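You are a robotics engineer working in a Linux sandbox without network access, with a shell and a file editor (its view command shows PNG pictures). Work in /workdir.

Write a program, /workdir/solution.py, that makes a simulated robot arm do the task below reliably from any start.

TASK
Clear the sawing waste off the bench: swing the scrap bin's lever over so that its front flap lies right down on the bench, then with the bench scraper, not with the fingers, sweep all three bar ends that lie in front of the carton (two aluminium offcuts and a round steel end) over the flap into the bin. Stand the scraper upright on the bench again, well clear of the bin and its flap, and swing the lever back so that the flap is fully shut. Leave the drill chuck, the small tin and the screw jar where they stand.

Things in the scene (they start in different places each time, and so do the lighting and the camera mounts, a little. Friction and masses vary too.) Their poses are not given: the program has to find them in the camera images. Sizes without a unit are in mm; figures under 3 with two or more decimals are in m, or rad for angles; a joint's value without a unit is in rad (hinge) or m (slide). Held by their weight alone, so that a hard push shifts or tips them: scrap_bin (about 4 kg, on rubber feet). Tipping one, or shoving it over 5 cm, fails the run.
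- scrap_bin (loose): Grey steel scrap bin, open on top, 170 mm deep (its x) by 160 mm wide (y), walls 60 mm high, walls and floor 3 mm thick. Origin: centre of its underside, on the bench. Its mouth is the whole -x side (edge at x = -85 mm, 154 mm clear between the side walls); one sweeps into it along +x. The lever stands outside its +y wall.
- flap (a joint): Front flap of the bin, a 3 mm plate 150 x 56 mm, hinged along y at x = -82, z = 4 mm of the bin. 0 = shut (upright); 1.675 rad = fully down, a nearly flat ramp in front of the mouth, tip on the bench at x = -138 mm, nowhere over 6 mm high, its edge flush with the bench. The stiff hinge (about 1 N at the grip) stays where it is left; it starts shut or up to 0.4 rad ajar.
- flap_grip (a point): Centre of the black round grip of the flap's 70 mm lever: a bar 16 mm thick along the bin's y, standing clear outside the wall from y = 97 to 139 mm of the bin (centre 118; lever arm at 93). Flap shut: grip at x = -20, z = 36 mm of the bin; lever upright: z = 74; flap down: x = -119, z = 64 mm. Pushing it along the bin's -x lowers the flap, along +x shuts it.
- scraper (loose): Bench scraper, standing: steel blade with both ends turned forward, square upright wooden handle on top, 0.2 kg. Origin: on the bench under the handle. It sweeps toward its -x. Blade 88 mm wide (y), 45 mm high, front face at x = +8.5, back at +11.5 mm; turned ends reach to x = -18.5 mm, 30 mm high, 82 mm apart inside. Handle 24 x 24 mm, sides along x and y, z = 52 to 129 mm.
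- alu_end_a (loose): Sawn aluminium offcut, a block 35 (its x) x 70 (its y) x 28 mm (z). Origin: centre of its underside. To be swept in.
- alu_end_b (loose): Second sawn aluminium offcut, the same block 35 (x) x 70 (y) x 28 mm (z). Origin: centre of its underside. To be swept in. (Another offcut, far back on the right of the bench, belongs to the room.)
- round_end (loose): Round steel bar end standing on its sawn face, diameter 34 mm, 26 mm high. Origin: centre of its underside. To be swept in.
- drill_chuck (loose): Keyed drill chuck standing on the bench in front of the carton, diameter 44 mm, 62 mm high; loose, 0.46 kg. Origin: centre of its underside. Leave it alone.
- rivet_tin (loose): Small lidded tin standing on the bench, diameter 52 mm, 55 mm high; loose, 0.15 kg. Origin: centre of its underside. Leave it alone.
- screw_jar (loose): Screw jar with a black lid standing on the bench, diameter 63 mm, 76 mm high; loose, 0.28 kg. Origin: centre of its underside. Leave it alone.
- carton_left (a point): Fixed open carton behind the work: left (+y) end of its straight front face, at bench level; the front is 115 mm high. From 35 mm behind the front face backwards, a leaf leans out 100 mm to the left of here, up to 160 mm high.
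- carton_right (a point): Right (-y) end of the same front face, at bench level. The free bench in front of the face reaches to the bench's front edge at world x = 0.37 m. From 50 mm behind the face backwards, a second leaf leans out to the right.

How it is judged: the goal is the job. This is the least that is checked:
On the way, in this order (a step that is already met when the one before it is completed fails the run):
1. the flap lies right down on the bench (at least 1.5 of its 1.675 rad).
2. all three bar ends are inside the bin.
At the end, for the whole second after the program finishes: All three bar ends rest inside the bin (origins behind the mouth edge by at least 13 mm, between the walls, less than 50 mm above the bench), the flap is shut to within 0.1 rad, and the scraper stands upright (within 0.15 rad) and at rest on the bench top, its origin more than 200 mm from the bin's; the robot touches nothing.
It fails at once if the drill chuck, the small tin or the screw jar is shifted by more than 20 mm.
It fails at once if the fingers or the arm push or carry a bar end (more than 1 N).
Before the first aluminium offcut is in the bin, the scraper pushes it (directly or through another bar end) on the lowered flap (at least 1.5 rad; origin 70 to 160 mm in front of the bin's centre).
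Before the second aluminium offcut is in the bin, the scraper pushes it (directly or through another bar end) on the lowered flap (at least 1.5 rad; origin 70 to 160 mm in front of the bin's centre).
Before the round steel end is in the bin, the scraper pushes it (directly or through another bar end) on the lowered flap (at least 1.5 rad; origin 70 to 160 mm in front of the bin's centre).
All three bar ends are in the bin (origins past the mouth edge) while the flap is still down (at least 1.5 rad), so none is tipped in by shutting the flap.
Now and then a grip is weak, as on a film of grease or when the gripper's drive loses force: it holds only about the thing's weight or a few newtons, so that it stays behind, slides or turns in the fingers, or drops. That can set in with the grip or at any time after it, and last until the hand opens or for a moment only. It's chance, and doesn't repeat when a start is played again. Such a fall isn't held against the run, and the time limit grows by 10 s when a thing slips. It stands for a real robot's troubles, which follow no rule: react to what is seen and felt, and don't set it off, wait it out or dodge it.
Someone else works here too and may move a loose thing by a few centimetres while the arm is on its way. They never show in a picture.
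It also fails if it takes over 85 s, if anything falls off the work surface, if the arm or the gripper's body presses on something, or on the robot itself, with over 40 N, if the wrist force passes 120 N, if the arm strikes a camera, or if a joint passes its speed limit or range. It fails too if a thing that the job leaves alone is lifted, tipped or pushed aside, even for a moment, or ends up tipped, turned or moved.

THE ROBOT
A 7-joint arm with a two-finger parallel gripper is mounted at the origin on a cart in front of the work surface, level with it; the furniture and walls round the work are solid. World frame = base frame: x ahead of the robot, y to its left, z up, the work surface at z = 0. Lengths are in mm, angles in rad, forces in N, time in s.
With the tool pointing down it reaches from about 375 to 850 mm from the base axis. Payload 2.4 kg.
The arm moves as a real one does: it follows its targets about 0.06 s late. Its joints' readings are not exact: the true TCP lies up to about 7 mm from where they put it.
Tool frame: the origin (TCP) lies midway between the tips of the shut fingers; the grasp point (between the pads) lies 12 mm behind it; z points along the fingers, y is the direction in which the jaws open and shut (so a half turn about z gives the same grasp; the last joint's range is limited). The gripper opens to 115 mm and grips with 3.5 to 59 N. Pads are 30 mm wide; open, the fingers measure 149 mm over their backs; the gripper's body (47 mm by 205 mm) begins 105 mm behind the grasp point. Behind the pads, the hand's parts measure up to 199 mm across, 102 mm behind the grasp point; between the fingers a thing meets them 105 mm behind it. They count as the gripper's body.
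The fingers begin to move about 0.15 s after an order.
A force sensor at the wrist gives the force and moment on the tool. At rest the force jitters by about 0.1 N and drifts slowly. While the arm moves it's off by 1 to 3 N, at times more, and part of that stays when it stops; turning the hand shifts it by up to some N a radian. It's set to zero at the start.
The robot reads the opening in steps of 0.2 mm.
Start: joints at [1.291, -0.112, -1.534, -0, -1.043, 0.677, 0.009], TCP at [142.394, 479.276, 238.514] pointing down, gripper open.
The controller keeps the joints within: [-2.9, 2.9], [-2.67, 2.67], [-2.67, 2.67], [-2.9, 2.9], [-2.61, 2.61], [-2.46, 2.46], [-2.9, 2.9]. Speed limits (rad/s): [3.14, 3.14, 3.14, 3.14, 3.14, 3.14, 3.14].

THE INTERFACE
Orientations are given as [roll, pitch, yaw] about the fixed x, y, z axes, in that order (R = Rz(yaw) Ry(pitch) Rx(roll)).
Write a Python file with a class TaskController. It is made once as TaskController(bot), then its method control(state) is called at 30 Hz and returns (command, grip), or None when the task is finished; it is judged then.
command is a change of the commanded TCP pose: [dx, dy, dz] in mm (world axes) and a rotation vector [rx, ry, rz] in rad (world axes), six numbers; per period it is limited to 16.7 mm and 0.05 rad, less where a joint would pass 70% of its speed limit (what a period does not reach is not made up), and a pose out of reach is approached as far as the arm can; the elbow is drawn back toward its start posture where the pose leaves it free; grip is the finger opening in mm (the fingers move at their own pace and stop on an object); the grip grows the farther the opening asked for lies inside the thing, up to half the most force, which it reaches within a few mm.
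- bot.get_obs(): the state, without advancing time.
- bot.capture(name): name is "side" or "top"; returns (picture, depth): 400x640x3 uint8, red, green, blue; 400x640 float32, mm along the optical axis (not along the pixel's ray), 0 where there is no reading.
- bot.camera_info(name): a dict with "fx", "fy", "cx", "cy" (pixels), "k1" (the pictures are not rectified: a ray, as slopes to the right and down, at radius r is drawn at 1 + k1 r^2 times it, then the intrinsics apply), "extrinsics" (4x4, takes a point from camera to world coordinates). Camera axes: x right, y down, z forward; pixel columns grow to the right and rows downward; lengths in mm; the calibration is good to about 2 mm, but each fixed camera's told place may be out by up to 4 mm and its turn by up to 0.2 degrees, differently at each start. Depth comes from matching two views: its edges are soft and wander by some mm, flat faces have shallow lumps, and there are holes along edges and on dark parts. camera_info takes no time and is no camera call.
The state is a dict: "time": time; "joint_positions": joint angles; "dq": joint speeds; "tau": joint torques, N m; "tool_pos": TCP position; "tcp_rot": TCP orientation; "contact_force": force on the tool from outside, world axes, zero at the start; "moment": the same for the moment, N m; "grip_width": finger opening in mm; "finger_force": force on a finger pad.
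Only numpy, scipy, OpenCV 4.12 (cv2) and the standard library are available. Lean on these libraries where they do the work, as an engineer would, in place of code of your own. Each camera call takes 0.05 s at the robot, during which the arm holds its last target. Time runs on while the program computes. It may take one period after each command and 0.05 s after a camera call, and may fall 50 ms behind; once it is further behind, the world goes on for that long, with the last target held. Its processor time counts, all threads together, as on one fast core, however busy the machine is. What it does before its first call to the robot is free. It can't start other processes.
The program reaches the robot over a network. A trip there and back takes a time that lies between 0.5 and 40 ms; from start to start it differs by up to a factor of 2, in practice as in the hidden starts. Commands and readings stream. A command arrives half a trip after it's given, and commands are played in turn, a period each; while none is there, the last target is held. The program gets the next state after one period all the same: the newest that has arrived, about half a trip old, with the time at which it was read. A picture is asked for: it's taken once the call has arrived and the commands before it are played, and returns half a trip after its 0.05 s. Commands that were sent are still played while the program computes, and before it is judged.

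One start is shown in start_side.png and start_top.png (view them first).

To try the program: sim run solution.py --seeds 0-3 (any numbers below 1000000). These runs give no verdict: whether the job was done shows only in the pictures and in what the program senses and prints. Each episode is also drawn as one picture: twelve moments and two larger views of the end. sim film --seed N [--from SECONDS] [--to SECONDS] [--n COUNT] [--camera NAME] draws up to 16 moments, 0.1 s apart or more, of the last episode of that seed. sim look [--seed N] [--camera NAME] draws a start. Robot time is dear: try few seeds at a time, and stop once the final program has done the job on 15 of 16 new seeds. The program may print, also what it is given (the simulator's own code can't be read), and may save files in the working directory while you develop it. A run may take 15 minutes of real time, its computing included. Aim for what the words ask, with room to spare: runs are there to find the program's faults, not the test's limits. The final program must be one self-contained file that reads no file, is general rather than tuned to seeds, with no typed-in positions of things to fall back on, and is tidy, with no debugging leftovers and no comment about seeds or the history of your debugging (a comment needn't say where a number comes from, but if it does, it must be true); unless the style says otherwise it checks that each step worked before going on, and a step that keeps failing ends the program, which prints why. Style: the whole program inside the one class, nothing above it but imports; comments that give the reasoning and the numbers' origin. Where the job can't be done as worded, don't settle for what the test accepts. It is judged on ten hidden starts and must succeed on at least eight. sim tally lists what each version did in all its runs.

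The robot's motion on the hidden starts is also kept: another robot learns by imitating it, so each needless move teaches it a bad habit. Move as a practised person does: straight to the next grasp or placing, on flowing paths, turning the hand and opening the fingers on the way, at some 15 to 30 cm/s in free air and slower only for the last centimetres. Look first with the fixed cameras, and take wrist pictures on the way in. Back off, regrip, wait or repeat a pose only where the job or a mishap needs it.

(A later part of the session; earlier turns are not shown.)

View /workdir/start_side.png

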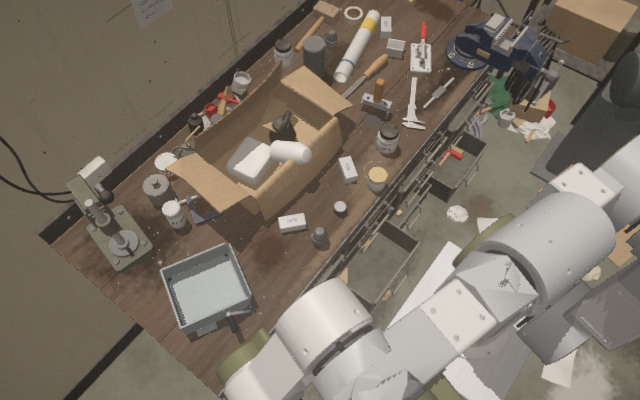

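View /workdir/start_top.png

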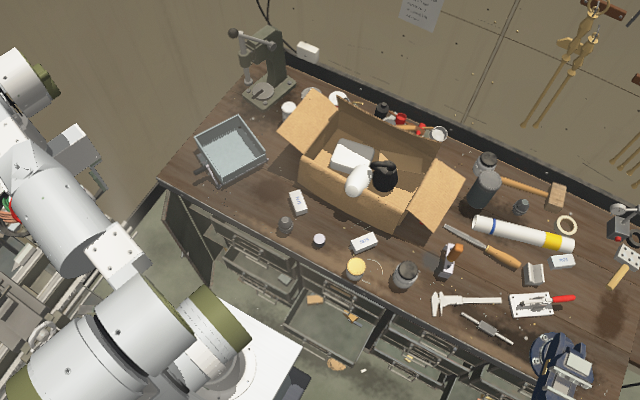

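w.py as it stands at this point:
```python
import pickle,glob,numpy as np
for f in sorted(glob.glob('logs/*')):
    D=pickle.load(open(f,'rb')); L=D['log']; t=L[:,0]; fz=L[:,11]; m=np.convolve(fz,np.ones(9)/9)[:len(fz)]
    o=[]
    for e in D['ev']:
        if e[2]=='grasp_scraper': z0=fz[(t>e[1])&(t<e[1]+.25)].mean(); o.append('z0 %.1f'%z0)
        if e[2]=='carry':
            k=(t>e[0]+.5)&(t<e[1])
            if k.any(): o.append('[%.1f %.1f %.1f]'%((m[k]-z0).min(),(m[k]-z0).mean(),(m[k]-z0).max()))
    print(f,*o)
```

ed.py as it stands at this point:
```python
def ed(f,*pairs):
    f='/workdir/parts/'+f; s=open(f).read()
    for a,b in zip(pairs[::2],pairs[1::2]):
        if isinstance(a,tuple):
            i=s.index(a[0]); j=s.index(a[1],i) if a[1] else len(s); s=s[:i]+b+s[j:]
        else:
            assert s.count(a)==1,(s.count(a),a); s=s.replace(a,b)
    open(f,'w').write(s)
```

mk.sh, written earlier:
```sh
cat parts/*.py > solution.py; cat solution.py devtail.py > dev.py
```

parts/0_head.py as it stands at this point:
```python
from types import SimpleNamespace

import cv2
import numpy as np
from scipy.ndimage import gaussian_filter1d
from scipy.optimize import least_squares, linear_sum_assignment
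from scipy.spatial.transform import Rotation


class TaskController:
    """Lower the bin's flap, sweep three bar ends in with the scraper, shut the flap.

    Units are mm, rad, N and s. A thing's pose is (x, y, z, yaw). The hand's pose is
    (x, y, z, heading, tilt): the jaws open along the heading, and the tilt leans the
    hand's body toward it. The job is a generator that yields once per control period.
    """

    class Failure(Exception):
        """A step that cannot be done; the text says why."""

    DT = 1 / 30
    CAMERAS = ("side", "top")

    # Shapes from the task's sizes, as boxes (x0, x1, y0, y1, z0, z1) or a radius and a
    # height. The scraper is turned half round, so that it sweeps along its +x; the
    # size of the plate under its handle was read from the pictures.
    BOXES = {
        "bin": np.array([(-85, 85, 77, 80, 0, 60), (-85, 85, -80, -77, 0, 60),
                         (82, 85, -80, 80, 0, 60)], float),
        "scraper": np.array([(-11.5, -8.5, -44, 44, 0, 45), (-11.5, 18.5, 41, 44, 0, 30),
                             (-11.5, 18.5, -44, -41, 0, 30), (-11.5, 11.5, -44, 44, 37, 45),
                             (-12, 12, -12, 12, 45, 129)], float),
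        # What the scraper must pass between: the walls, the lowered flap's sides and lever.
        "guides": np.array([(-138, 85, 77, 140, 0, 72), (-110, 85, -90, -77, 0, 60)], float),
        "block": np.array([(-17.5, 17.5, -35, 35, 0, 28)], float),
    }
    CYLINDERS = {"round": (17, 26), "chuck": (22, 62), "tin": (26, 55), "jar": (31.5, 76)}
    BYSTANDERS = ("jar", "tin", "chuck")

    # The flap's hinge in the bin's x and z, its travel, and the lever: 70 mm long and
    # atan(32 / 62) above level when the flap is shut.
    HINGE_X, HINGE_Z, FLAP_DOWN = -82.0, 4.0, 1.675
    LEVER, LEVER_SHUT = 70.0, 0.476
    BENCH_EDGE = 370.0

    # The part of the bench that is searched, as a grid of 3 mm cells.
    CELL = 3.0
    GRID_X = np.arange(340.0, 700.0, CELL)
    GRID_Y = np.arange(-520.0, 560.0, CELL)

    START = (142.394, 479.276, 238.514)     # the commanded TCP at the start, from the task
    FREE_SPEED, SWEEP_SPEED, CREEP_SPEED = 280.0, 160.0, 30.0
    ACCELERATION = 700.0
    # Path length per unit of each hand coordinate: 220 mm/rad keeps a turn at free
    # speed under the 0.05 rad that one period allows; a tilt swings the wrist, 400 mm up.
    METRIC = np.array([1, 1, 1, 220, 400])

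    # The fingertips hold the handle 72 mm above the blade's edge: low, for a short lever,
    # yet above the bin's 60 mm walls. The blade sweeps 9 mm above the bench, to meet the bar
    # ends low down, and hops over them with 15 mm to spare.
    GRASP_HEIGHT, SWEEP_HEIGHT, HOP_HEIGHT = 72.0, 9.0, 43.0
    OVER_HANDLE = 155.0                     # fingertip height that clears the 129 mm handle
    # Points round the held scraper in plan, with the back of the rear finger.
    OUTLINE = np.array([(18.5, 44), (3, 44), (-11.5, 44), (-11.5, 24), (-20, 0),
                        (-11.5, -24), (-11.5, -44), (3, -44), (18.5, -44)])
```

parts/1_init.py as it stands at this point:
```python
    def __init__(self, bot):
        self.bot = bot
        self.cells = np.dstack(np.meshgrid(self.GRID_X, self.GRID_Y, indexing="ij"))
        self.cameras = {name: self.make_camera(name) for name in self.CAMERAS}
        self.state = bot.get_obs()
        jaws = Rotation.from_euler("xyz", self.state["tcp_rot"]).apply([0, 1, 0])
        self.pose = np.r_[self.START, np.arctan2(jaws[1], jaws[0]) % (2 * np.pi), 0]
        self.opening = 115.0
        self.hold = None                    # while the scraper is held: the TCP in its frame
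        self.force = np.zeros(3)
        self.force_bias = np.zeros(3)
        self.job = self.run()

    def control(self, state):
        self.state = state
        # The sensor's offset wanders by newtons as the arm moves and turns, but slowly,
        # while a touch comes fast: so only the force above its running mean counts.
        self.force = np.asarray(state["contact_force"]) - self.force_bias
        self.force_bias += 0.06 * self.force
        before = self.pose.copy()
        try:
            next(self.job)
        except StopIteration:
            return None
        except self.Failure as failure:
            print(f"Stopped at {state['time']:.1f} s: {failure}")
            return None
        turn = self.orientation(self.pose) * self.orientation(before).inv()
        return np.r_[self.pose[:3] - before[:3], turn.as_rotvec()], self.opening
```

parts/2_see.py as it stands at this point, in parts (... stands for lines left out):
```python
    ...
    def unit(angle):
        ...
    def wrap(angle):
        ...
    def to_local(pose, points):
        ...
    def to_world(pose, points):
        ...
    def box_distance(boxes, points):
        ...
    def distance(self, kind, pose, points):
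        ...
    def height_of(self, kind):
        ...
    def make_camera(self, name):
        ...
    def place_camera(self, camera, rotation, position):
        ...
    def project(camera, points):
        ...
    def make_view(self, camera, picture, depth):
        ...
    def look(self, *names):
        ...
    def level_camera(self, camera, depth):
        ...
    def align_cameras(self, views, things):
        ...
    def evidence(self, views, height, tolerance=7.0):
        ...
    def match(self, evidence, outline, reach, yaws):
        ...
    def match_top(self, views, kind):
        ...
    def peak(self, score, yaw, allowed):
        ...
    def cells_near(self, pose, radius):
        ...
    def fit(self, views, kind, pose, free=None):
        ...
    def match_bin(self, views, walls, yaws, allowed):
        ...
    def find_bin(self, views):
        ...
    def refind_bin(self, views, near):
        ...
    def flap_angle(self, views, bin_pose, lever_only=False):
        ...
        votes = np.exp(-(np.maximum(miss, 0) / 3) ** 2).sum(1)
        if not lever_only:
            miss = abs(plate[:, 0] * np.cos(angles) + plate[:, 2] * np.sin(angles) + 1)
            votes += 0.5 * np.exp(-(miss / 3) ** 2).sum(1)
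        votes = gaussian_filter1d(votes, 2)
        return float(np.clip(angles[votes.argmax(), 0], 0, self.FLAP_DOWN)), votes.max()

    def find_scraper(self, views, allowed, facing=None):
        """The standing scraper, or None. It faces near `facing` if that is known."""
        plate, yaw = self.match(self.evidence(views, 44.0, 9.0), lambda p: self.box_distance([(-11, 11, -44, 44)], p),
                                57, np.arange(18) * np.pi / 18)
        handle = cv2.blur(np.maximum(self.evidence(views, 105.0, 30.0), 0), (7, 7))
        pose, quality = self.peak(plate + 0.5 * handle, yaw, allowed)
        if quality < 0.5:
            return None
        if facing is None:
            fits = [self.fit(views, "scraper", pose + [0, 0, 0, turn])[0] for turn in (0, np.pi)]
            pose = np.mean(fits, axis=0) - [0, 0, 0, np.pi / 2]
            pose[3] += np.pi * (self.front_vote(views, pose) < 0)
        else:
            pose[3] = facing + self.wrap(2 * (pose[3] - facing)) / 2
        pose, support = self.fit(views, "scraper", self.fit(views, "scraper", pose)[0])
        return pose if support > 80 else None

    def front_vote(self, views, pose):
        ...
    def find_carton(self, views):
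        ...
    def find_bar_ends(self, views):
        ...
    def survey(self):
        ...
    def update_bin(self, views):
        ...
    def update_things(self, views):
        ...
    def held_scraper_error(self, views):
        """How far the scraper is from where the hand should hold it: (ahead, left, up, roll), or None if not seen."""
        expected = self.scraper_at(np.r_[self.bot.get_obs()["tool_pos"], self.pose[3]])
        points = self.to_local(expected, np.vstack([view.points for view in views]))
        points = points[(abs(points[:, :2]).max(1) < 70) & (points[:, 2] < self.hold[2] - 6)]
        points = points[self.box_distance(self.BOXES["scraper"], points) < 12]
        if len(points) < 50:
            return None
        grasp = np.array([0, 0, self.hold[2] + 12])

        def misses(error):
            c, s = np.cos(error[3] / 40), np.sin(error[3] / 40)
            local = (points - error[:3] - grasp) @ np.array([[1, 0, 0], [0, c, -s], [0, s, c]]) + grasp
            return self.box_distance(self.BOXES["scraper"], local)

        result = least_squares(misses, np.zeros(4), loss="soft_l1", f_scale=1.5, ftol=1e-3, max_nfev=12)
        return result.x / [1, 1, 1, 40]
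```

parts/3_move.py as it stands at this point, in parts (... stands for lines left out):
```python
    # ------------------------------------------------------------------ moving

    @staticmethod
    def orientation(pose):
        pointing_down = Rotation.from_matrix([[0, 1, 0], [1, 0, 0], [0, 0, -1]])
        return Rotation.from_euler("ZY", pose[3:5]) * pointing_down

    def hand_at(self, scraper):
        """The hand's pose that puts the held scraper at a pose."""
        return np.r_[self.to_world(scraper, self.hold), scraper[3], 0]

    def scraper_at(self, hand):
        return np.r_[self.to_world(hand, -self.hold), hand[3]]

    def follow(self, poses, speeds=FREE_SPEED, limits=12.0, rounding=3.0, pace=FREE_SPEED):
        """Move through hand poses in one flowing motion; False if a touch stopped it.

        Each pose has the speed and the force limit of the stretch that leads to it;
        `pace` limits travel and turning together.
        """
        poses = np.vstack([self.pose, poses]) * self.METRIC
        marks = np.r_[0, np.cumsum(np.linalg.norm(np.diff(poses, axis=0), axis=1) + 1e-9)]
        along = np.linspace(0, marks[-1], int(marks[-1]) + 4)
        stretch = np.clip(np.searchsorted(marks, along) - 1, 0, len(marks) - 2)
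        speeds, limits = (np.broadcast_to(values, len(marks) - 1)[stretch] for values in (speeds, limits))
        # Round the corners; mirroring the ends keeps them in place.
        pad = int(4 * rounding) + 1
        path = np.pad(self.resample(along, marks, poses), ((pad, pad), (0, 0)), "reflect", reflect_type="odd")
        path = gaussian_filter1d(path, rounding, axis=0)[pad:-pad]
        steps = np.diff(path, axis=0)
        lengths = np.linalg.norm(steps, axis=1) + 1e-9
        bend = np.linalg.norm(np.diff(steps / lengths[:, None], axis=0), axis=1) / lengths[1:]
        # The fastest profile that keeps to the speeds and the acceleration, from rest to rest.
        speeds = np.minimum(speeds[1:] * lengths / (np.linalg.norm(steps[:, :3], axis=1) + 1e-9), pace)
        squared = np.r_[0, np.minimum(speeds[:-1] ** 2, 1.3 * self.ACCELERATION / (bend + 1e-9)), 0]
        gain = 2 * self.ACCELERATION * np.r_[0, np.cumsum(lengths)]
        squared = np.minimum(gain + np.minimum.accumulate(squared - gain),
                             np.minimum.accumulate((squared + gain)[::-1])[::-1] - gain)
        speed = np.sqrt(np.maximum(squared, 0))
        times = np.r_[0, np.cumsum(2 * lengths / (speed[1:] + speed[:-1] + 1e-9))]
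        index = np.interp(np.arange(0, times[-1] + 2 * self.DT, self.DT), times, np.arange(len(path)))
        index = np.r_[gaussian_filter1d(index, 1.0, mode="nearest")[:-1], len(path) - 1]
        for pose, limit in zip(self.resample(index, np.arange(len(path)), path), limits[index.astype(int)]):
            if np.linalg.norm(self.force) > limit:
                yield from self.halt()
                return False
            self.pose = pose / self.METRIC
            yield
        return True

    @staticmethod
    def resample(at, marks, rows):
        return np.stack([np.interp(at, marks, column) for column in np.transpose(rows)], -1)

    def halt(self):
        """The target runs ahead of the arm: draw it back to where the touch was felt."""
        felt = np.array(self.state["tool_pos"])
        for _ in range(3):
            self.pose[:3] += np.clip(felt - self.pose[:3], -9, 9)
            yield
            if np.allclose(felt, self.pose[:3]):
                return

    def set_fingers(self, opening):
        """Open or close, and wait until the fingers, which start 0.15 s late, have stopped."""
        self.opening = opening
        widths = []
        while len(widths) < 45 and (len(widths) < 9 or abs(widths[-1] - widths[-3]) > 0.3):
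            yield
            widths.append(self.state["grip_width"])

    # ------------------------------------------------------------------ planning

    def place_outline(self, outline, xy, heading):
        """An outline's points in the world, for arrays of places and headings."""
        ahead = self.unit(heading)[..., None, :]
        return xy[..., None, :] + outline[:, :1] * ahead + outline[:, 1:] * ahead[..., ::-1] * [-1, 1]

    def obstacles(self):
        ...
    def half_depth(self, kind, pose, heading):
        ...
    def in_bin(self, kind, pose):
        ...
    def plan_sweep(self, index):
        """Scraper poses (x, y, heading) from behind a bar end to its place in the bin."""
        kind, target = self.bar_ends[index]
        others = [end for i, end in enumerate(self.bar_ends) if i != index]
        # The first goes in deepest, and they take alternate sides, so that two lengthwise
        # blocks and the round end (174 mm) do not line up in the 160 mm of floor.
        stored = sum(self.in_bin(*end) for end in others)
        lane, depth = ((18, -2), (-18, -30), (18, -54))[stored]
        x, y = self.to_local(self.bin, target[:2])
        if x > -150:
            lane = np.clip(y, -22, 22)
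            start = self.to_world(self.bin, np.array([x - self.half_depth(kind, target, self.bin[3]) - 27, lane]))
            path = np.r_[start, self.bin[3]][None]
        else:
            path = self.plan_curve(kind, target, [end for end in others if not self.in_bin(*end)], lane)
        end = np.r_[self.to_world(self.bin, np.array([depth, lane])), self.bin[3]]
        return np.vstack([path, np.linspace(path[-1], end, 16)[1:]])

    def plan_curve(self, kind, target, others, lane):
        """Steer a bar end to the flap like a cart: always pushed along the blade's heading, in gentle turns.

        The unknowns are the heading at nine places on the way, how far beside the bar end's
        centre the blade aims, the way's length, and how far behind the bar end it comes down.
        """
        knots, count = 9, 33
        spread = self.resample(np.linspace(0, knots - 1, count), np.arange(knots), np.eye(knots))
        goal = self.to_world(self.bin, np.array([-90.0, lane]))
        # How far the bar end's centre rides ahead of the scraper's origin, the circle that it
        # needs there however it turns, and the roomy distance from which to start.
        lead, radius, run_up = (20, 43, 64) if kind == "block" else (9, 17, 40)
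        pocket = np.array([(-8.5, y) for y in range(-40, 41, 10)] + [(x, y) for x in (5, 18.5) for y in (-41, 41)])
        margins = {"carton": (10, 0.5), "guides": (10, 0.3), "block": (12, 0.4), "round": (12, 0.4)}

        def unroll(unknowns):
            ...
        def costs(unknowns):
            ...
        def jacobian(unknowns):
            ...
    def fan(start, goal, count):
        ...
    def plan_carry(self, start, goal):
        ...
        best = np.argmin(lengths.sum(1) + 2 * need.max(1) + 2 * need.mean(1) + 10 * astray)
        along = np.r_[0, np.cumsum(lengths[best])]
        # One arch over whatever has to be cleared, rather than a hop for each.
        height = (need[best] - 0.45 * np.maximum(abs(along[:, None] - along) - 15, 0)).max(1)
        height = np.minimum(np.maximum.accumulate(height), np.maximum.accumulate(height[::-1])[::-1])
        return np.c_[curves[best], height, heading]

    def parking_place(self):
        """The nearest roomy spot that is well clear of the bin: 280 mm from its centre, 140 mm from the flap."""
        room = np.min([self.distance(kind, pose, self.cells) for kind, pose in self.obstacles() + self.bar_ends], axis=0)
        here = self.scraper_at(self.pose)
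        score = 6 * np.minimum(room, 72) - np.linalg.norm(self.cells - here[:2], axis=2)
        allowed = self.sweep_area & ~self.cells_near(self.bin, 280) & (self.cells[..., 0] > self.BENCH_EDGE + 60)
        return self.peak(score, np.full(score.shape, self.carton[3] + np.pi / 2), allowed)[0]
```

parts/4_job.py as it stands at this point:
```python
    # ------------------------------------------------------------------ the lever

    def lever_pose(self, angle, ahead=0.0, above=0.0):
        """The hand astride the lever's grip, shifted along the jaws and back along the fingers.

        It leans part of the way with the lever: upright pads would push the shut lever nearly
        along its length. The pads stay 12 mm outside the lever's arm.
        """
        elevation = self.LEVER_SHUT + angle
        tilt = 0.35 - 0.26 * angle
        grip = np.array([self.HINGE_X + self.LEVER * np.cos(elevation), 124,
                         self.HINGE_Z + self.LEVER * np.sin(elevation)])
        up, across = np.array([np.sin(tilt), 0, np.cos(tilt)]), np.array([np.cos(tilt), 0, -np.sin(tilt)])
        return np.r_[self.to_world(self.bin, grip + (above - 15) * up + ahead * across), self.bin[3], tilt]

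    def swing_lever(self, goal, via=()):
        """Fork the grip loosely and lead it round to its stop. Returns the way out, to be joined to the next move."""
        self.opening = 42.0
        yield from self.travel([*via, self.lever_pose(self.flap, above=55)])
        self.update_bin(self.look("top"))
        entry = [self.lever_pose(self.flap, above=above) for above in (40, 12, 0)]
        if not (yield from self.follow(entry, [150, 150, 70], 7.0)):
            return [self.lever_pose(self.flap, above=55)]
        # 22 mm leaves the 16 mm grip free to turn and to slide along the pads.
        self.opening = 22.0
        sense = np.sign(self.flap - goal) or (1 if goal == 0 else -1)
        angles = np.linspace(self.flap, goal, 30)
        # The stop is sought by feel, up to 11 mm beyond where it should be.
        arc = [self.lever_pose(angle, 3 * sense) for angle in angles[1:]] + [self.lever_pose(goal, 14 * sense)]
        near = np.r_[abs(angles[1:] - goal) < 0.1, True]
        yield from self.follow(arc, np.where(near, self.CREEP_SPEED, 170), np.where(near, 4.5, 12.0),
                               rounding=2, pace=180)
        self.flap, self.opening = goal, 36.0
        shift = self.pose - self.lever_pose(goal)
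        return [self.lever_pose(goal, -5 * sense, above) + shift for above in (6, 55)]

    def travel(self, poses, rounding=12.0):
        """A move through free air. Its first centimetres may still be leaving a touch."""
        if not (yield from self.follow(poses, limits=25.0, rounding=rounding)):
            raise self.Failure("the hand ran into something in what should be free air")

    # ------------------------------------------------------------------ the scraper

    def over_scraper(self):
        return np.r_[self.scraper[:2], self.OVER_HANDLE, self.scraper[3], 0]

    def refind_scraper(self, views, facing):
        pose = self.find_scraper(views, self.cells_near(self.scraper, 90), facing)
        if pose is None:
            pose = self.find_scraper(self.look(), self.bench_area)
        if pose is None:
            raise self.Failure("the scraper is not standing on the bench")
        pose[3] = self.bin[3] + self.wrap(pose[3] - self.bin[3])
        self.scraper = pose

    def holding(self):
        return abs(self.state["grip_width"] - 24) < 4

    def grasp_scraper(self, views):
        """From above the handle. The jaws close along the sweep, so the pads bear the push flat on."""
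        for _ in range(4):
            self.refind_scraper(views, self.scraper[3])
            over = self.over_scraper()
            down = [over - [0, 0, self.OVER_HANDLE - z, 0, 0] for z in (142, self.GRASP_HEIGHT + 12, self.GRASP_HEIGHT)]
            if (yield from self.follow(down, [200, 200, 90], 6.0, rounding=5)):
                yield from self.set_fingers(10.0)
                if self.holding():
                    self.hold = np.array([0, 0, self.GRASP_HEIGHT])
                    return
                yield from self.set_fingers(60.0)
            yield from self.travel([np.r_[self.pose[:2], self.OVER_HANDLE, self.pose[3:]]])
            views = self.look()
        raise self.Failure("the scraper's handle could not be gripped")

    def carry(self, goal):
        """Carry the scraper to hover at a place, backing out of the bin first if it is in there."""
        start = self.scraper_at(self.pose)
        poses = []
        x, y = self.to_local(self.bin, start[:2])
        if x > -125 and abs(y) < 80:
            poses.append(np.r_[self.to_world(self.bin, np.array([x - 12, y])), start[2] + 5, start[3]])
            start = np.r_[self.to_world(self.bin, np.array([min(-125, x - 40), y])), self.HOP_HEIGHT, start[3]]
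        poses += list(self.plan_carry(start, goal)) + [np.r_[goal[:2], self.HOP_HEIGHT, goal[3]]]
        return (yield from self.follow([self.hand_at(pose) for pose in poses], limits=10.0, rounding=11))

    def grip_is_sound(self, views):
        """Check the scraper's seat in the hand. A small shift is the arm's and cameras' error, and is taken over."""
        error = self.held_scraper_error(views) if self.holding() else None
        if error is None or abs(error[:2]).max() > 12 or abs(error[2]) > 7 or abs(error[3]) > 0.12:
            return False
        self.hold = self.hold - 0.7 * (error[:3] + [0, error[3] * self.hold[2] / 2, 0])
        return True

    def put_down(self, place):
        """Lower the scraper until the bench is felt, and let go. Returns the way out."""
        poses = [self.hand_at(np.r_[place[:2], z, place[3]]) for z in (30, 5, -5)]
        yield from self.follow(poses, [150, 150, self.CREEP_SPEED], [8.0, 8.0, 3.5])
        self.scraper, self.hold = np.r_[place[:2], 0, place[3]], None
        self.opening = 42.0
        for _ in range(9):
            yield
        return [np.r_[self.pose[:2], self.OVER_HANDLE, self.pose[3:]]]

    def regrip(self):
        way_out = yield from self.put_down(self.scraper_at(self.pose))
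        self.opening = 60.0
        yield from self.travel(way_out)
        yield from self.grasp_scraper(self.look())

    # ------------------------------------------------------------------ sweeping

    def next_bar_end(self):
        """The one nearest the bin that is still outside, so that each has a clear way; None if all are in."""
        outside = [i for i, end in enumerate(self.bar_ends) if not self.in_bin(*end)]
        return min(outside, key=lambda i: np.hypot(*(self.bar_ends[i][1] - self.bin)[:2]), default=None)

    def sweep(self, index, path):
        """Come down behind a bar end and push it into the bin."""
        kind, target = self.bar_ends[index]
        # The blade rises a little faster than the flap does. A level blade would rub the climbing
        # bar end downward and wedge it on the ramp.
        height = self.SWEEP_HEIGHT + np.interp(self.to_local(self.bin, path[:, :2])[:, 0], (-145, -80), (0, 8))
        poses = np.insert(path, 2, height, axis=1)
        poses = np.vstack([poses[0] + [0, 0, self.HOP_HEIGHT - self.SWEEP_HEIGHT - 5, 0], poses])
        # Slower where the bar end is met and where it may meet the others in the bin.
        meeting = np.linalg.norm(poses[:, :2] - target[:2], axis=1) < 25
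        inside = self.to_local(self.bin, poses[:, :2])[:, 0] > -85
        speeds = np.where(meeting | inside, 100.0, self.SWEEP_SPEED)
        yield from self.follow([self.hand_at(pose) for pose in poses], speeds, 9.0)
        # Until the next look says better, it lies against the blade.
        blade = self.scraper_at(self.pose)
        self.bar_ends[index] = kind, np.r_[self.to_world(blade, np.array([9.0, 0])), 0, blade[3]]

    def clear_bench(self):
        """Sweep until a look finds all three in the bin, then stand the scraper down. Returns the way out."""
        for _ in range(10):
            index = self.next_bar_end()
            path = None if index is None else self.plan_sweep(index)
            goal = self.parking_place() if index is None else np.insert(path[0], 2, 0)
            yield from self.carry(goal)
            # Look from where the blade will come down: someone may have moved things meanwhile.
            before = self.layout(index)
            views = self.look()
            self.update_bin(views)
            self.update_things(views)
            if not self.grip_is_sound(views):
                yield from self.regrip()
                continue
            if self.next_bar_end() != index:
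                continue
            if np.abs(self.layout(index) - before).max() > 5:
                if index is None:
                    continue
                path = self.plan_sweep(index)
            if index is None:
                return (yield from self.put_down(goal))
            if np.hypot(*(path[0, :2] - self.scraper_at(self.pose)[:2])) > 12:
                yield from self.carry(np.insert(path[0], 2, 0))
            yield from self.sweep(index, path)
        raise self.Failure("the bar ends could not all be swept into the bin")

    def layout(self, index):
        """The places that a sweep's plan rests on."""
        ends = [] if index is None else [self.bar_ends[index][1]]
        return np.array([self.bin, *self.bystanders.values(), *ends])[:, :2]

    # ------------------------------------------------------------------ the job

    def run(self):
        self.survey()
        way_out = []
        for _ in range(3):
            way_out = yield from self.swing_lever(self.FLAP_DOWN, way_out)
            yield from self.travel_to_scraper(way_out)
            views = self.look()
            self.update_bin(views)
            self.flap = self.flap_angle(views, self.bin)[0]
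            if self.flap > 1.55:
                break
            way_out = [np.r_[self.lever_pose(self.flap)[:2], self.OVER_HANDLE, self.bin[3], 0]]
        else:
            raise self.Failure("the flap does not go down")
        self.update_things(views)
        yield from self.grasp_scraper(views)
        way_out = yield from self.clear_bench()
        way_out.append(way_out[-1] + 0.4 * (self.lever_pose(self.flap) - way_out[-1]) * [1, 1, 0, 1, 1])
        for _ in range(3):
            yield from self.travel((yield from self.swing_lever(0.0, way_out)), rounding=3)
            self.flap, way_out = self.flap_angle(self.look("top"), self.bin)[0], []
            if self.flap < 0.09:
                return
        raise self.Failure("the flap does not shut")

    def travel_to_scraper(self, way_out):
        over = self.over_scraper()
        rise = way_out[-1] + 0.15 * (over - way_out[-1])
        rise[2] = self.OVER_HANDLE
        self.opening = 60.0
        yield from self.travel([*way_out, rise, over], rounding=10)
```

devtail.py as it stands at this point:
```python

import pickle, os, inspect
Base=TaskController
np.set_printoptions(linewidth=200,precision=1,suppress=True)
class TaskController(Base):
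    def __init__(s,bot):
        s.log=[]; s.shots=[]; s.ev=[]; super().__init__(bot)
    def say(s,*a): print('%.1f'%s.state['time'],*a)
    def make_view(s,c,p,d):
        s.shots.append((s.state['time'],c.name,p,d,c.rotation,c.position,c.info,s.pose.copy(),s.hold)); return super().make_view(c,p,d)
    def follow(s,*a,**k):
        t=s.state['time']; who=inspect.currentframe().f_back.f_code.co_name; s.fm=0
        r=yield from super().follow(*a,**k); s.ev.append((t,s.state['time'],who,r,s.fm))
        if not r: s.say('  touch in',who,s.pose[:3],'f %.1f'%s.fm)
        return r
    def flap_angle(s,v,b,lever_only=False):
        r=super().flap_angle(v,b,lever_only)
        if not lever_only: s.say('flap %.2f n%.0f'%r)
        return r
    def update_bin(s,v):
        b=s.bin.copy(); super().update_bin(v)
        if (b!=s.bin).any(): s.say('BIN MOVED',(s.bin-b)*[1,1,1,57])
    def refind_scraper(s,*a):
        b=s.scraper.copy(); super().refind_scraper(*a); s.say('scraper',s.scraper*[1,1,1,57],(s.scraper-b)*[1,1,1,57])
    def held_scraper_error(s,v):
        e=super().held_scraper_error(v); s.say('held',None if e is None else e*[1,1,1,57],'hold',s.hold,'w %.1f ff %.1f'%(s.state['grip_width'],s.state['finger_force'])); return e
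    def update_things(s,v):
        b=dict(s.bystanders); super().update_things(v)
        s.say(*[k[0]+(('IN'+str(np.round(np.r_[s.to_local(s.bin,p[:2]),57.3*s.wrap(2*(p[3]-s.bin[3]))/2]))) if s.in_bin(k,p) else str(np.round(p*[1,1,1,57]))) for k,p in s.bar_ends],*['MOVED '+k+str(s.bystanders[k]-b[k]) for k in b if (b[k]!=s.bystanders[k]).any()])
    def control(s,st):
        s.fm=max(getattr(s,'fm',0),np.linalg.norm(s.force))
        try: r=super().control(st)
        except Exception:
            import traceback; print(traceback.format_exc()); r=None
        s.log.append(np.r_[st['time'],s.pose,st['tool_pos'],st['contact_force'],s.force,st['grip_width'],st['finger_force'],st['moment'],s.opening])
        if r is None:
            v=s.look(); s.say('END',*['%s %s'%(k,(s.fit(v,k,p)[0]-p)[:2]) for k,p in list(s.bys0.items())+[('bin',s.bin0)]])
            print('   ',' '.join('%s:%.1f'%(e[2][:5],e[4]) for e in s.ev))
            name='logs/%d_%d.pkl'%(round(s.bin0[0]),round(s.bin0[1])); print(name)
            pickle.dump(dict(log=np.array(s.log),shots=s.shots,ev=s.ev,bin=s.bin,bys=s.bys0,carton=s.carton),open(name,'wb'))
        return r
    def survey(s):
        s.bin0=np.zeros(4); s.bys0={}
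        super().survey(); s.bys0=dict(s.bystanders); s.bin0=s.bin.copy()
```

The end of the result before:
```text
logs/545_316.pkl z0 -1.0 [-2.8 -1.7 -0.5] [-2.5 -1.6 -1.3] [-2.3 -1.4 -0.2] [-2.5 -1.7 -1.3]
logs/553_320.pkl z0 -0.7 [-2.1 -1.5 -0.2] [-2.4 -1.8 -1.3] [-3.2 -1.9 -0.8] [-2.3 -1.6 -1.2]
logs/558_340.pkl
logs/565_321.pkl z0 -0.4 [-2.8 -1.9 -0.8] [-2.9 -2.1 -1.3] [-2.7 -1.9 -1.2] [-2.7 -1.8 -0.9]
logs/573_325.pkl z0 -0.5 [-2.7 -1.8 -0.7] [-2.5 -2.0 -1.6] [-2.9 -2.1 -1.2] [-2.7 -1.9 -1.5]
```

```bash
cd /workdir; cat > w.py <<'E'
import pickle,glob,numpy as np
for f in sorted(glob.glob('logs/*')):
    D=pickle.load(open(f,'rb')); L=D['log']; t=L[:,0]; fz=L[:,11]; o=[]
    az=np.r_[0,0,np.diff(L[:,8],2)]*.9
    K=np.zeros(len(t),bool)
    for e in D['ev']:
        if e[2]=='grasp_scraper': z0=fz[(t>e[1])&(t<e[1]+.3)].mean()
        if e[2]=='carry': K|=(t>e[0]+.6)&(t<e[1])
    if not K.any(): continue
    for n in (9,12,15):
      for k in (0,.3,.6):
        m=np.convolve(fz+k*az,np.ones(n)/n)[:len(fz)]-z0; o.append('%d/%.1f: %.2f %.1f'%(n,k,m[K].std(),m[K].max()))
    print(f,*o,sep=' | ')
E
python3 w.py
```

```text
logs/545_316.pkl | 9/0.0: 0.40 -0.2 | 9/0.3: 0.35 -0.4 | 9/0.6: 0.31 -0.7 | 12/0.0: 0.31 -0.4 | 12/0.3: 0.28 -0.5 | 12/0.6: 0.26 -0.7 | 15/0.0: 0.29 -0.7 | 15/0.3: 0.27 -0.8 | 15/0.6: 0.25 -0.9
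logs/553_320.pkl | 9/0.0: 0.48 -0.3 | 9/0.3: 0.44 -0.5 | 9/0.6: 0.41 -0.7 | 12/0.0: 0.41 -0.5 | 12/0.3: 0.38 -0.7 | 12/0.6: 0.36 -0.8 | 15/0.0: 0.35 -0.7 | 15/0.3: 0.34 -0.8 | 15/0.6: 0.32 -0.9
logs/565_321.pkl | 9/0.0: 0.47 -0.8 | 9/0.3: 0.41 -0.8 | 9/0.6: 0.35 -0.9 | 12/0.0: 0.38 -1.0 | 12/0.3: 0.33 -1.1 | 12/0.6: 0.29 -1.2 | 15/0.0: 0.32 -1.0 | 15/0.3: 0.28 -1.1 | 15/0.6: 0.24 -1.2
logs/573_325.pkl | 9/0.0: 0.41 -0.7 | 9/0.3: 0.38 -0.8 | 9/0.6: 0.36 -0.9 | 12/0.0: 0.30 -1.1 | 12/0.3: 0.28 -1.2 | 12/0.6: 0.27 -1.3 | 15/0.0: 0.25 -1.1 | 15/0.3: 0.23 -1.2 | 15/0.6: 0.23 -1.4
```

```bash
cd /workdir; python3 - <<'E'
from ed import ed
ed('0_head.py','from types import','from collections import deque\nfrom types import')
ed('1_init.py','''        self.job =''','''        self.heights = deque([self.state["tool_pos"][2]] * 3, maxlen=3)
        self.lifts = deque(maxlen=12)       # the last 0.4 s of upward force on the tool
        self.empty_lift = 0.0               # the same with an empty hand
        self.job =''',
'''        before = self.pose.copy()''','''        # Logged carries showed about 0.8 kg of the tool's inertia in the vertical force.
        self.heights.append(state["tool_pos"][2])
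        self.lifts.append(state["contact_force"][2] + 0.8e-3 * np.diff(self.heights, 2)[0] / self.DT ** 2)
        before = self.pose.copy()''')
ed('2_see.py','''    def find_scraper(''','''    def flap_is_down(self, views):
        """Near the bench the plate's own height is a far finer measure than the lever's place.

        40 mm from the hinge it reads 2 mm when right down, and 1 mm more for each 0.025 rad.
        """
        strip = np.array([(x, y, 3.0) for x in (-126, -122, -118) for y in range(-60, 61, 3)])
        heights = []
        for view in views:
            pixels = self.project(view.camera, self.to_world(self.bin, strip)[None])
            heights.append(cv2.remap(view.height, *pixels, cv2.INTER_NEAREST, borderValue=np.nan).ravel())
        heights = np.concatenate(heights)
        heights = heights[heights < 70]     # the rest is hidden by the arm
        return len(heights) > 30 and np.median(heights) < 4.5 and self.flap_angle(views, self.bin)[0] > 1.2

    def find_scraper(''',
'''        if len(points) < 50:
            return None
''','''        # The handle looks the same at any height: it is the plate that must be there.
        plate = (abs(points[:, 0]) < 12) & (abs(points[:, 1]) > 20) & (abs(points[:, 2] - 44) < 9)
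        if plate.sum() < 25:
            return None
''')
ed('3_move.py','rounding=3.0, pace=FREE_SPEED):','rounding=3.0, pace=FREE_SPEED, alarm=None):',
'False if a touch stopped it.','False if a touch or `alarm()` stopped it.',
'''            if np.linalg.norm(self.force) > limit:
                yield from self.halt()
                return False
''','''            if np.linalg.norm(self.force) > limit:
                yield from self.halt()
                return False
            if alarm is not None and alarm():
                return False
''',
'''        spread = self.resample(np.linspace(0, knots - 1, count), np.arange(knots), np.eye(knots))
''','''        spread = self.resample(np.linspace(0, knots - 1, count), np.arange(knots), np.eye(knots))
        spread = gaussian_filter1d(spread, 1.5, axis=0, mode="nearest")
''',
'''        end = np.r_[self.to_world(self.bin, np.array([depth, lane])), self.bin[3]]
        return np.vstack([path, np.linspace(path[-1], end, 16)[1:]])''','''        # What is left of the turn is finished on the way in.
        end = np.r_[self.to_world(self.bin, np.array([depth, lane])), self.bin[3]]
        way_in = np.linspace(path[-1], end, 16)[1:]
        way_in[:, 2] = end[2] + (path[-1, 2] - end[2]) * np.linspace(1, 0, 16)[1:] ** 3
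        return np.vstack([path, way_in])''',
('    def parking_place',None),'''    def room_at(self, places, heading):
        """The gap between a scraper standing at each of some places and the nearest thing or the bench's edge."""
        outline = self.place_outline(self.OUTLINE, places, np.asarray(heading))
        gaps = [self.distance(kind, pose, outline).min(-1) for kind, pose in self.obstacles() + self.bar_ends]
        return np.min(gaps + [outline[..., 0].min(-1) - self.BENCH_EDGE], axis=0)

    def standing_place(self, allowed, heading, room):
        """The nearest allowed place to stand the scraper that has, if possible, so much room round it."""
        places = self.cells[::2, ::2][allowed[::2, ::2]]
        away = np.linalg.norm(places - self.scraper_at(self.pose)[:2], axis=1)
        best = places[np.argmax(20 * np.minimum(self.room_at(places, heading), room) - away)]
        return np.r_[best, 0, heading]

    def parking_place(self):
        """Well clear of the bin: at least 280 mm from its centre, which is 140 mm from the flap's tip."""
        allowed = self.sweep_area & ~self.cells_near(self.bin, 280) & (self.cells[..., 0] > self.BENCH_EDGE + 50)
        return self.standing_place(allowed, self.carton[3] + np.pi / 2, 20)

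''')
ed('4_job.py','for above in (40, 12, 0)','for above in (50, 12, 0)',
('    def holding','    # ------------------------------------------------------------------ sweeping'),'''    def holding(self):
        """The 24 mm handle is between the pads, and they press on it (a sound grip reads 25 to 30 N)."""
        return abs(self.state["grip_width"] - 24) < 3 and self.state["finger_force"] > 10

    def weight_gone(self):
        """The scraper's 2 N no longer hang on the hand."""
        return len(self.lifts) >= 9 and np.mean(self.lifts) > self.empty_lift - 0.55

    def grasp_scraper(self, views):
        """Take the handle from above. The jaws close along the sweep, so the pads bear the push flat on."""
        for _ in range(4):
            self.refind_scraper(views, self.scraper[3])
            over = self.over_scraper()
            down = [over - [0, 0, self.OVER_HANDLE - z, 0, 0] for z in (142, self.GRASP_HEIGHT + 12, self.GRASP_HEIGHT)]
            if self.pose[2] < 140:
                # Still down after letting go: close again at once if the handle is between the jaws.
                astride = abs(self.to_local(self.scraper, self.pose[:2])[0]) < 14 and abs(over[3] - self.pose[3]) < 0.4
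                down = [down[-1]] * 3 if astride else [self.straight_up(), over, down[-1]]
            if (yield from self.follow(down, [200, 200, 90], 6.0, rounding=5)):
                self.opening = 10.0
                yield from self.wait(6)
                self.empty_lift = np.mean(list(self.lifts)[-6:])
                yield from self.wait_for_fingers()
                if self.holding():
                    self.hold = np.array([0, 0, self.GRASP_HEIGHT])
                    return
                yield from self.open_fingers()
            yield from self.travel([self.straight_up()])
            views = self.look()
        raise self.Failure("the scraper's handle could not be gripped")

    def straight_up(self):
        return np.r_[self.pose[:2], max(self.pose[2], self.OVER_HANDLE), self.pose[3:]]

    def open_fingers(self):
        self.opening = 60.0
        yield from self.wait(6)
        yield from self.wait_for_fingers()

    def carry(self, goal):
        """Carry the scraper to hover at a place; False if a touch or a slip stopped it on the way."""
        start = self.scraper_at(self.pose)
        poses, speeds = [], []
        x, y = self.to_local(self.bin, start[:2])
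        if start[2] < 4:
            # Straight up from the bench, so that its weight is felt before it could be dragged over.
            yield from self.follow([self.pose + [0, 0, 2, 0, 0]])
            poses, speeds = [np.r_[start[:2], 40, start[3]]], [110.0]
        elif x > -125 and abs(y) < 80:
            poses, speeds = [np.r_[self.to_world(self.bin, np.array([x - 12, y])), start[2] + 5, start[3]]], [200.0]
        if x > -125 and abs(y) < 80:
            start = np.r_[self.to_world(self.bin, np.array([min(-125, x - 40), y])), self.HOP_HEIGHT, start[3]]
        poses += list(self.plan_carry(start, goal)) + [np.r_[goal[:2], self.HOP_HEIGHT, goal[3]]]
        speeds += [self.FREE_SPEED] * (len(poses) - len(speeds))
        self.lifts.clear()
        return (yield from self.follow([self.hand_at(pose) for pose in poses], speeds, 10.0, rounding=11,
                                       alarm=lambda: not self.holding() or self.weight_gone()))

    def grip_is_sound(self, views):
        """Check the scraper's seat in the hand. A small shift, from creep or the arm's own error, is allowed for."""
        error = self.held_scraper_error(views) if self.holding() else None
        if error is None or abs(error[:2]).max() > 12 or abs(error[2]) > 7 or abs(error[3]) > 0.12:
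            return False
        self.hold = self.hold - 0.7 * (error[:3] + [0, error[3] * self.hold[2], 0])
        if self.weight_gone() and self.scraper_at(self.pose)[2] > 15:
            self.empty_lift = np.mean(self.lifts) + 2.0     # seen to hang there, so the sensor has drifted
        return self.hold[2] < self.GRASP_HEIGHT + 20

    def put_down(self, place, speed=150.0):
        """Lower the scraper until the bench is felt."""
        poses = [self.hand_at(np.r_[place[:2], z, place[3]]) for z in (self.scraper_at(self.pose)[2], 6, -4)]
        yield from self.follow(poses, [150.0, speed, self.CREEP_SPEED], [8.0, 7.0, 3.5])
        self.scraper, self.hold = np.r_[place[:2], 0, place[3]], None

    def regrip(self):
        """After a slip: stand the scraper down if it is still in the hand, look, and take it afresh."""
        here = self.scraper_at(self.pose)
        if self.state["grip_width"] > 18:
            if self.room_at(here[:2], here[3]) < 0:
                here = self.standing_place(self.cells_near(here, 150), here[3], 8)
            yield from self.put_down(here, speed=80.0)
        else:
            # The fingers have shut above it: they open on the spot and come down afterwards.
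            self.scraper, self.hold = here, None
        yield from self.open_fingers()
        yield from self.grasp_scraper(self.look())

''',
'speeds, 9.0)','speeds, 9.0, rounding=6,\n                               alarm=lambda: not self.holding())',
('    def clear_bench','    def layout'),'''    def clear_bench(self):
        """Sweep until a look finds all three in the bin, then stand the scraper down."""
        for _ in range(14):
            index = self.next_bar_end()
            path = None if index is None else self.plan_sweep(index)
            goal = self.parking_place() if index is None else np.insert(path[0], 2, 0)
            arrived = self.holding() and (yield from self.carry(goal))
            # Look from where the blade will come down: someone may have moved things meanwhile.
            before = self.layout(index)
            if not arrived:
                yield from self.wait(5)
            views = self.look()
            self.update_bin(views)
            self.update_things(views)
            if not self.grip_is_sound(views):
                yield from self.regrip()
                continue
            if not arrived or self.next_bar_end() != index:
                continue
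            if index is None:
                if self.room_at(goal[:2], goal[3]) > 8:
                    return (yield from self.put_down(goal))
                continue
            if np.abs(self.layout(index) - before).max() > 5:
                path = self.plan_sweep(index)
            if np.hypot(*(path[0, :2] - goal[:2])) < 12:
                yield from self.sweep(index, path)
        raise self.Failure("the bar ends could not all be swept into the bin")

''',
('    def run(self)',None),'''    def lower_flap(self):
        """Lower the flap and go on to the scraper, from above which both are in sight. Returns those views."""
        via = []
        for _ in range(3):
            way_out = yield from self.swing_lever(self.FLAP_DOWN, via)
            over = self.over_scraper()
            rise = way_out[-1] + 0.15 * (over - way_out[-1])
            rise[2] = self.OVER_HANDLE
            self.opening = 60.0
            yield from self.travel([*way_out, rise, over])
            views = self.look()
            self.update_bin(views)
            if self.flap_is_down(views):
                return views
            self.flap, via = self.flap_angle(views, self.bin)[0], [rise]
        raise self.Failure("the flap does not go right down")

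    def shut_flap(self):
        """Let go of the scraper, shut the flap, and see that all is as it should be."""
        self.opening = self.FORK_OPENING
        yield from self.wait(8)
        up = self.straight_up()
        via = [up, up + 0.4 * (self.lever_pose(self.flap) - up) * [1, 1, 0, 1, 1]]
        for _ in range(3):
            yield from self.travel((yield from self.swing_lever(0.0, via)), rounding=3)
            views = self.look("top")
            self.flap, via = self.flap_angle(views, self.bin)[0], []
            if self.flap < 0.09:
                self.refind_scraper(views, self.scraper[3])
                return
        raise self.Failure("the flap does not shut")

    def run(self):
        self.survey()
        views = yield from self.lower_flap()
        self.update_things(views)
        yield from self.grasp_scraper(views)
        yield from self.clear_bench()
        yield from self.shut_flap()
''',
'''        self.opening = 42.0
        yield from self.travel''','''        self.opening = self.FORK_OPENING
        yield from self.travel''')
ed('3_move.py',('    def set_fingers','    # ------------------------------------------------------------------ planning'),'''    @staticmethod
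    def wait(periods):
        for _ in range(periods):
            yield

    def wait_for_fingers(self):
        """Wait until the fingers have stopped."""
        widths = []
        while len(widths) < 40 and (len(widths) < 4 or abs(widths[-1] - widths[-3]) > 0.3):
            yield
            widths.append(self.state["grip_width"])

''',
'''            if alarm is not None and alarm():
                return False
''','''            if alarm is not None and alarm():
                yield from self.brake(step)
                return False
            step = pose / self.METRIC - self.pose
''','''        for pose, limit in zip(''','''        step = np.zeros(5)
        for pose, limit in zip(''',
'''    def halt(self):''','''    def brake(self, step):
        for share in (0.75, 0.5, 0.25):
            self.pose = self.pose + share * step
            yield

    def halt(self):''')
ed('0_head.py','''    # Points round''','''    FORK_OPENING = 42.0                     # 13 mm to spare on each side of the lever's grip
    # Points round''')
E
python3 - <<'E'
s=open('/workdir/devtail.py').read()
s=s.replace("    def survey(s):","""    def flap_is_down(s,v):
        r=super().flap_is_down(v); s.say('down',r); return r
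    def regrip(s):
        s.say('REGRIP',s.pose[:3],s.state['grip_width'],s.state['finger_force']); yield from super().regrip()
    def survey(s):""")
open('/workdir/devtail.py','w').write(s)
E
sh mk.sh; python3 t4.py | grep '  t' | awk '{print $5,$7,$9,$11,$13,$21,$24}' | paste - - - ; rm logs/558_340.pkl; sim run dev.py --seeds 5-8
```

```text
277 129 20 59 14 463 91.0	188 53 20 20 15 116 43.0	45 15 20 7 13 167 77.0
342 118 14 3 10 67 43.0	260 36 14 4 8 89 77.0	153 14 14 4 15 78 77.0
350 121 19 77 15 189 43.0	259 75 21 8 15 131 43.0	96 16 21 8 15 185 70.0
261 131 21 6 15 77 91.0	143 32 19 8 10 127 77.0	41 15 18 7 15 103 43.0
250 143 15 6 15 85 91.0	143 41 16 6 9 111 77.0	19 11 16 5 15 92 77.0
239 117 12 4 15 97 70.0	150 29 13 4 11 130 77.0	22 15 13 4 15 103 77.0
243 125 25 66 15 356 91.0	160 47 21 30 15 168 43.0	26 18 21 66 15 335 43.0
245 115 23 77 15 220 91.0	142 21 21 15 15 177 43.0	22 18 27 77 15 282 43.0
337 105 15 6 15 120 43.0	258 21 15 6 13 193 77.0	161 16 15 5 15 128 77.0
263 123 20 47 14 336 91.0	200 47 21 7 15 101 43.0	36 14 21 47 14 334 70.0
347 129 12 4 15 84 70.0	278 39 13 4 8 104 77.0	123 15 13 4 15 85 77.0
249 113 16 6 15 74 91.0	159 22 17 6 7 85 77.0	24 20 16 5 15 81 77.0
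seed 5: ran (42.02 s, 0.49 s of it while the program computed)
  peaks (forces smoothed over 0.04 s; joint_speed as a share of its limit): {'wrist_N': 11.29, 'joint_speed': 0.44}
  printed:
    0.0 flap 0.04 n197
    5.6   touch in swing_lever [395.1 320.   49.6] f 5.2
    9.1 flap 1.60 n71
    9.1 down True
    9.1 b[ 485. -187.    0.   64.] b[498.  54.  -0.  44.] r[485. -76.  -0.   0.]
    9.1 scraper [ 564.2 -413.5    0.    30.1] [ 0.2  0.7  0.  -1.1]
    13.5 b[ 485. -186.    0.   68.] b[498.  55.  -0.  44.] r[488. -76.  -0.   0.]
    13.5 held [-0.4  2.5 -0.   0.7] hold [ 0.  0. 72.] w 23.9 ff 29.5
    20.0 b[ 484. -186.    0.   66.] bIN[ 20.  27. -24.] r[485. -76.  -1.   0.]
    20.0 held [-0.1 -2.1 -0.9  1.9] hold [ 0.3 -2.4 72. ] w 23.9 ff 29.5
    26.6 b[ 486. -187.    1.   68.] bIN[ 18.  24. -26.] rIN[-21. -13. -51.]
    26.6 held [-0.7  3.2 -0.  -2. ] hold [ 0.3 -2.6 72.6] w 23.9 ff 29.5
    33.5 bIN[-44.  24.   6.] bIN[ 19.  26. -24.] rIN[-10. -12. -51.]
    33.5 held [ 0.7  0.  -1.1  2.1] hold [ 0.8 -3.  72.7] w 23.9 ff 29.5
    34.5   touch in put_down [477.6  -3.7  72.2] f 7.7
    39.8   touch in swing_lever [458.6 399.2  18.5] f 5.1
    40.5 flap 0.02 n124
    40.5 scraper [474.2  -4.7   0.   82.8] [ 2.2 -0.7  0.  -3.6]
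    40.5 END jar [-0.3  0.9] tin [ 0.  -0.7] chuck [-0.9  5.2] bin [ 0.2 -0.4]
        trave:2.7 swing:2.2 swing:5.2 trave:7.5 grasp:2.8 carry:0.7 carry:4.2 sweep:3.2 carry:3.0 sweep:3.8 carry:3.0 sweep:2.9 carry:3.2 put_d:7.7 trave:3.6 swing:1.9 swing:5.1 trave:8.1
    logs/566_335.pkl
seed 6: ran (40.48 s, 0.47 s of it while the program computed)
  peaks (forces smoothed over 0.04 s; joint_speed as a share of its limit): {'wrist_N': 13.74, 'joint_speed': 0.4}
  printed:
    0.1 flap 0.34 n148
    5.4   touch in swing_lever [385.5 299.3  47.6] f 5.6
    8.9 flap 1.60 n69
    8.9 down True
    8.9 b[414.  51.   0.  87.] b[ 405. -163.   -0.  145.] r[436. -56.  -1.   0.]
    8.9 scraper [ 567.  -397.     0.    89.6] [0.5 1.7 0.  4.7]
    13.4 b[412.  52.   0.  84.] b[ 404. -163.    0.  143.] r[434. -56.  -0.   0.] MOVED chuck[-0.2 -0.1  0.   0. ]
    13.4 held [ 2.3  1.9 -0.8  2.3] hold [ 0.  0. 72.] w 23.9 ff 29.4
    19.4 bIN[ 9. 22. -5.] b[ 404. -163.    0.  145.] r[436. -56.  -0.   0.] MOVED chuck[-1.5 -0.1  0.   0. ]
    19.4 held [ 0.4 -0.8 -0.8 -0.2] hold [-1.6 -3.4 72.6] w 23.9 ff 29.4
    25.8 bIN[11. 22.  1.] b[ 404. -163.    0.  144.] rIN[-20. -14. -52.]
    25.8 held [ 0.1 -1.2 -0.4  1.9] hold [-1.9 -2.6 73.1] w 23.9 ff 29.4
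    32.2 bIN[23. 21.  9.] bIN[-20.  37. -89.] rIN[-16. -16. -52.]
    32.2 held [ 0.9 -0.1  0.7 -0.4] hold [-2.  -3.5 73.4] w 23.9 ff 29.4
    33.2   touch in put_down [481.6   5.2  72.1] f 8.0
    38.2   touch in swing_lever [447.1 379.8  19.2] f 6.6
    38.9 flap 0.00 n126
    38.9 scraper [478.5   9.2   0.   84.4] [ 0.5  1.2  0.  -2.1]
    38.9 END jar [-0.6 -0.4] tin [1.2 1.6] chuck [-1.7  0.8] bin [ 0.  -1.1]
        trave:2.9 swing:2.6 swing:5.6 trave:9.1 grasp:2.6 carry:1.4 carry:3.3 sweep:3.8 carry:3.0 sweep:3.1 carry:2.6 sweep:3.9 carry:4.0 put_d:8.0 trave:3.7 swing:1.5 swing:6.6 trave:8.1
    logs/559_322.pkl
seed 7: ran (41.97 s, 0.4 s of it while the program computed)
  peaks (forces smoothed over 0.04 s; joint_speed as a share of its limit): {'wrist_N': 12.19, 'joint_speed': 0.41}
  printed:
    0.1 flap 0.10 n187
    5.6   touch in swing_lever [386.5 328.8  48.3] f 4.6
    9.1 flap 1.58 n67
    9.1 down True
    9.1 b[ 399. -172.    1.   -7.] b[417.  57.  -0. 129.] r[468. -75.   1.   0.] MOVED tin[-1.1  0.1  0.   0. ] MOVED chuck[0.  1.5 0.  0. ]
    9.1 scraper [ 562.6 -404.2    0.    96.4] [ 1.5 -0.7  0.   1.4]
    13.6 b[ 400. -172.   -1.   -6.] b[416.  55.  -0. 131.] r[469. -72.  -0.   0.]
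    13.6 held [ 1.3  1.4 -0.8  1.1] hold [ 0.  0. 72.] w 23.9 ff 29.4
    20.1 b[ 399. -172.   -0.   -6.] bIN[23. 19. 27.] r[469. -75.   0.   0.]
    20.1 held [ 1.  -0.9 -0.2  0.2] hold [-0.9 -2.  72.6] w 23.9 ff 29.4
    26.7 b[ 400. -172.   -0.   -6.] bIN[21. 19. 26.] rIN[-19.  -7. -49.]
    26.7 held [-1.3 -1.2  0.2  1.7] hold [-1.6 -1.5 72.7] w 23.9 ff 29.4
    33.6 bIN[-28.  19.  39.] bIN[32. 19. 17.] rIN[-19.  -7. -49.]
    33.6 held [ 0.4  3.8  0.4 -1.4] hold [-0.7 -2.2 72.6] w 23.9 ff 29.4
    34.5   touch in put_down [482.5  -5.4  72.2] f 17.1
    39.7   touch in swing_lever [452.7 405.7  19.1] f 5.5
    40.4 flap 0.00 n135
    40.4 scraper [480.   -3.2   0.   84.1] [ 2.   0.8  0.  -2.2]
    40.4 END jar [-0.3  0.5] tin [-0.9 -1. ] chuck [-1.3 -0.9] bin [-1.4 -1.5]
        trave:3.0 swing:2.6 swing:4.6 trave:8.3 grasp:1.9 carry:1.6 carry:3.3 sweep:3.1 carry:3.1 sweep:2.8 carry:2.7 sweep:3.2 carry:2.7 put_d:17.1 trave:3.6 swing:1.9 swing:5.5 trave:6.6
    logs/560_341.pkl
seed 8: ran (39.69 s, 0.49 s of it while the program computed)
  peaks (forces smoothed over 0.04 s; joint_speed as a share of its limit): {'wrist_N': 12.32, 'joint_speed': 0.45}; upsets: ['alu_end_a was moved 16 mm at 6.6 s']
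  printed:
    0.1 flap 0.28 n196
    5.2   touch in swing_lever [386.8 294.8  48.2] f 4.5
    8.3 flap 1.58 n108
    8.3 down True
    8.3 b[509.  68.  -0.  63.] b[ 403. -177.   -1.   96.] r[451. -69.   0.   0.]
    8.3 scraper [ 434.3 -326.5    0.    86.7] [1.  0.8 0.  1.8]
    12.2 b[510.  67.   0.  63.] b[ 402. -176.   -1.  101.] r[450. -69.  -1.   0.]
    12.2 held [ 0.   3.1  0.9 -0.8] hold [ 0.  0. 72.] w 23.9 ff 29.3
    18.4 bIN[10. 22. -1.] b[ 403. -176.   -1.  100.] r[451. -67.  -1.   0.]
    18.4 held [-1.7 -1.6 -1.5  0.8] hold [-0.  -1.5 71.3] w 23.9 ff 29.3
    24.9 bIN[13. 22.  6.] b[ 404. -177.   -1.  100.] rIN[-16. -15. -61.]
    24.9 held [-0.1  1.8 -0.3 -1.7] hold [ 1.2 -1.  72.4] w 23.9 ff 29.4
    31.4 bIN[16. 23. 20.] bIN[-41.  19.   3.] rIN[ -7. -13. -61.]
    31.4 held [1.  0.3 0.8 0.5] hold [ 1.2 -0.8 72.6] w 23.9 ff 29.4
    32.4   touch in put_down [480.6  -9.4  72. ] f 11.2
    37.5   touch in swing_lever [434.7 383.7  18.6] f 5.2
    38.1 flap 0.00 n121
    38.1 scraper [479.5  -8.    0.   85. ] [ 1.5  2.   0.  -1.2]
    38.1 END jar [1.7 1.3] tin [-0.7  1.1] chuck [ 0.7 -0.3] bin [ 0.  -0.9]
        trave:2.7 swing:3.2 swing:4.5 trave:8.2 grasp:2.2 carry:1.0 carry:4.4 sweep:3.3 carry:3.4 sweep:2.9 carry:3.2 sweep:3.5 carry:3.9 put_d:11.2 trave:3.8 swing:1.4 swing:5.2 trave:7.3
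    logs/553_341.pkl
seed 5 drawn, picture: /workdir/pics/film_25_5.png
seed 6 drawn, picture: /workdir/pics/film_25_6.png
seed 7 drawn, picture: /workdir/pics/film_25_7.png
seed 8 drawn, picture: /workdir/pics/film_25_8.png
4 run
```

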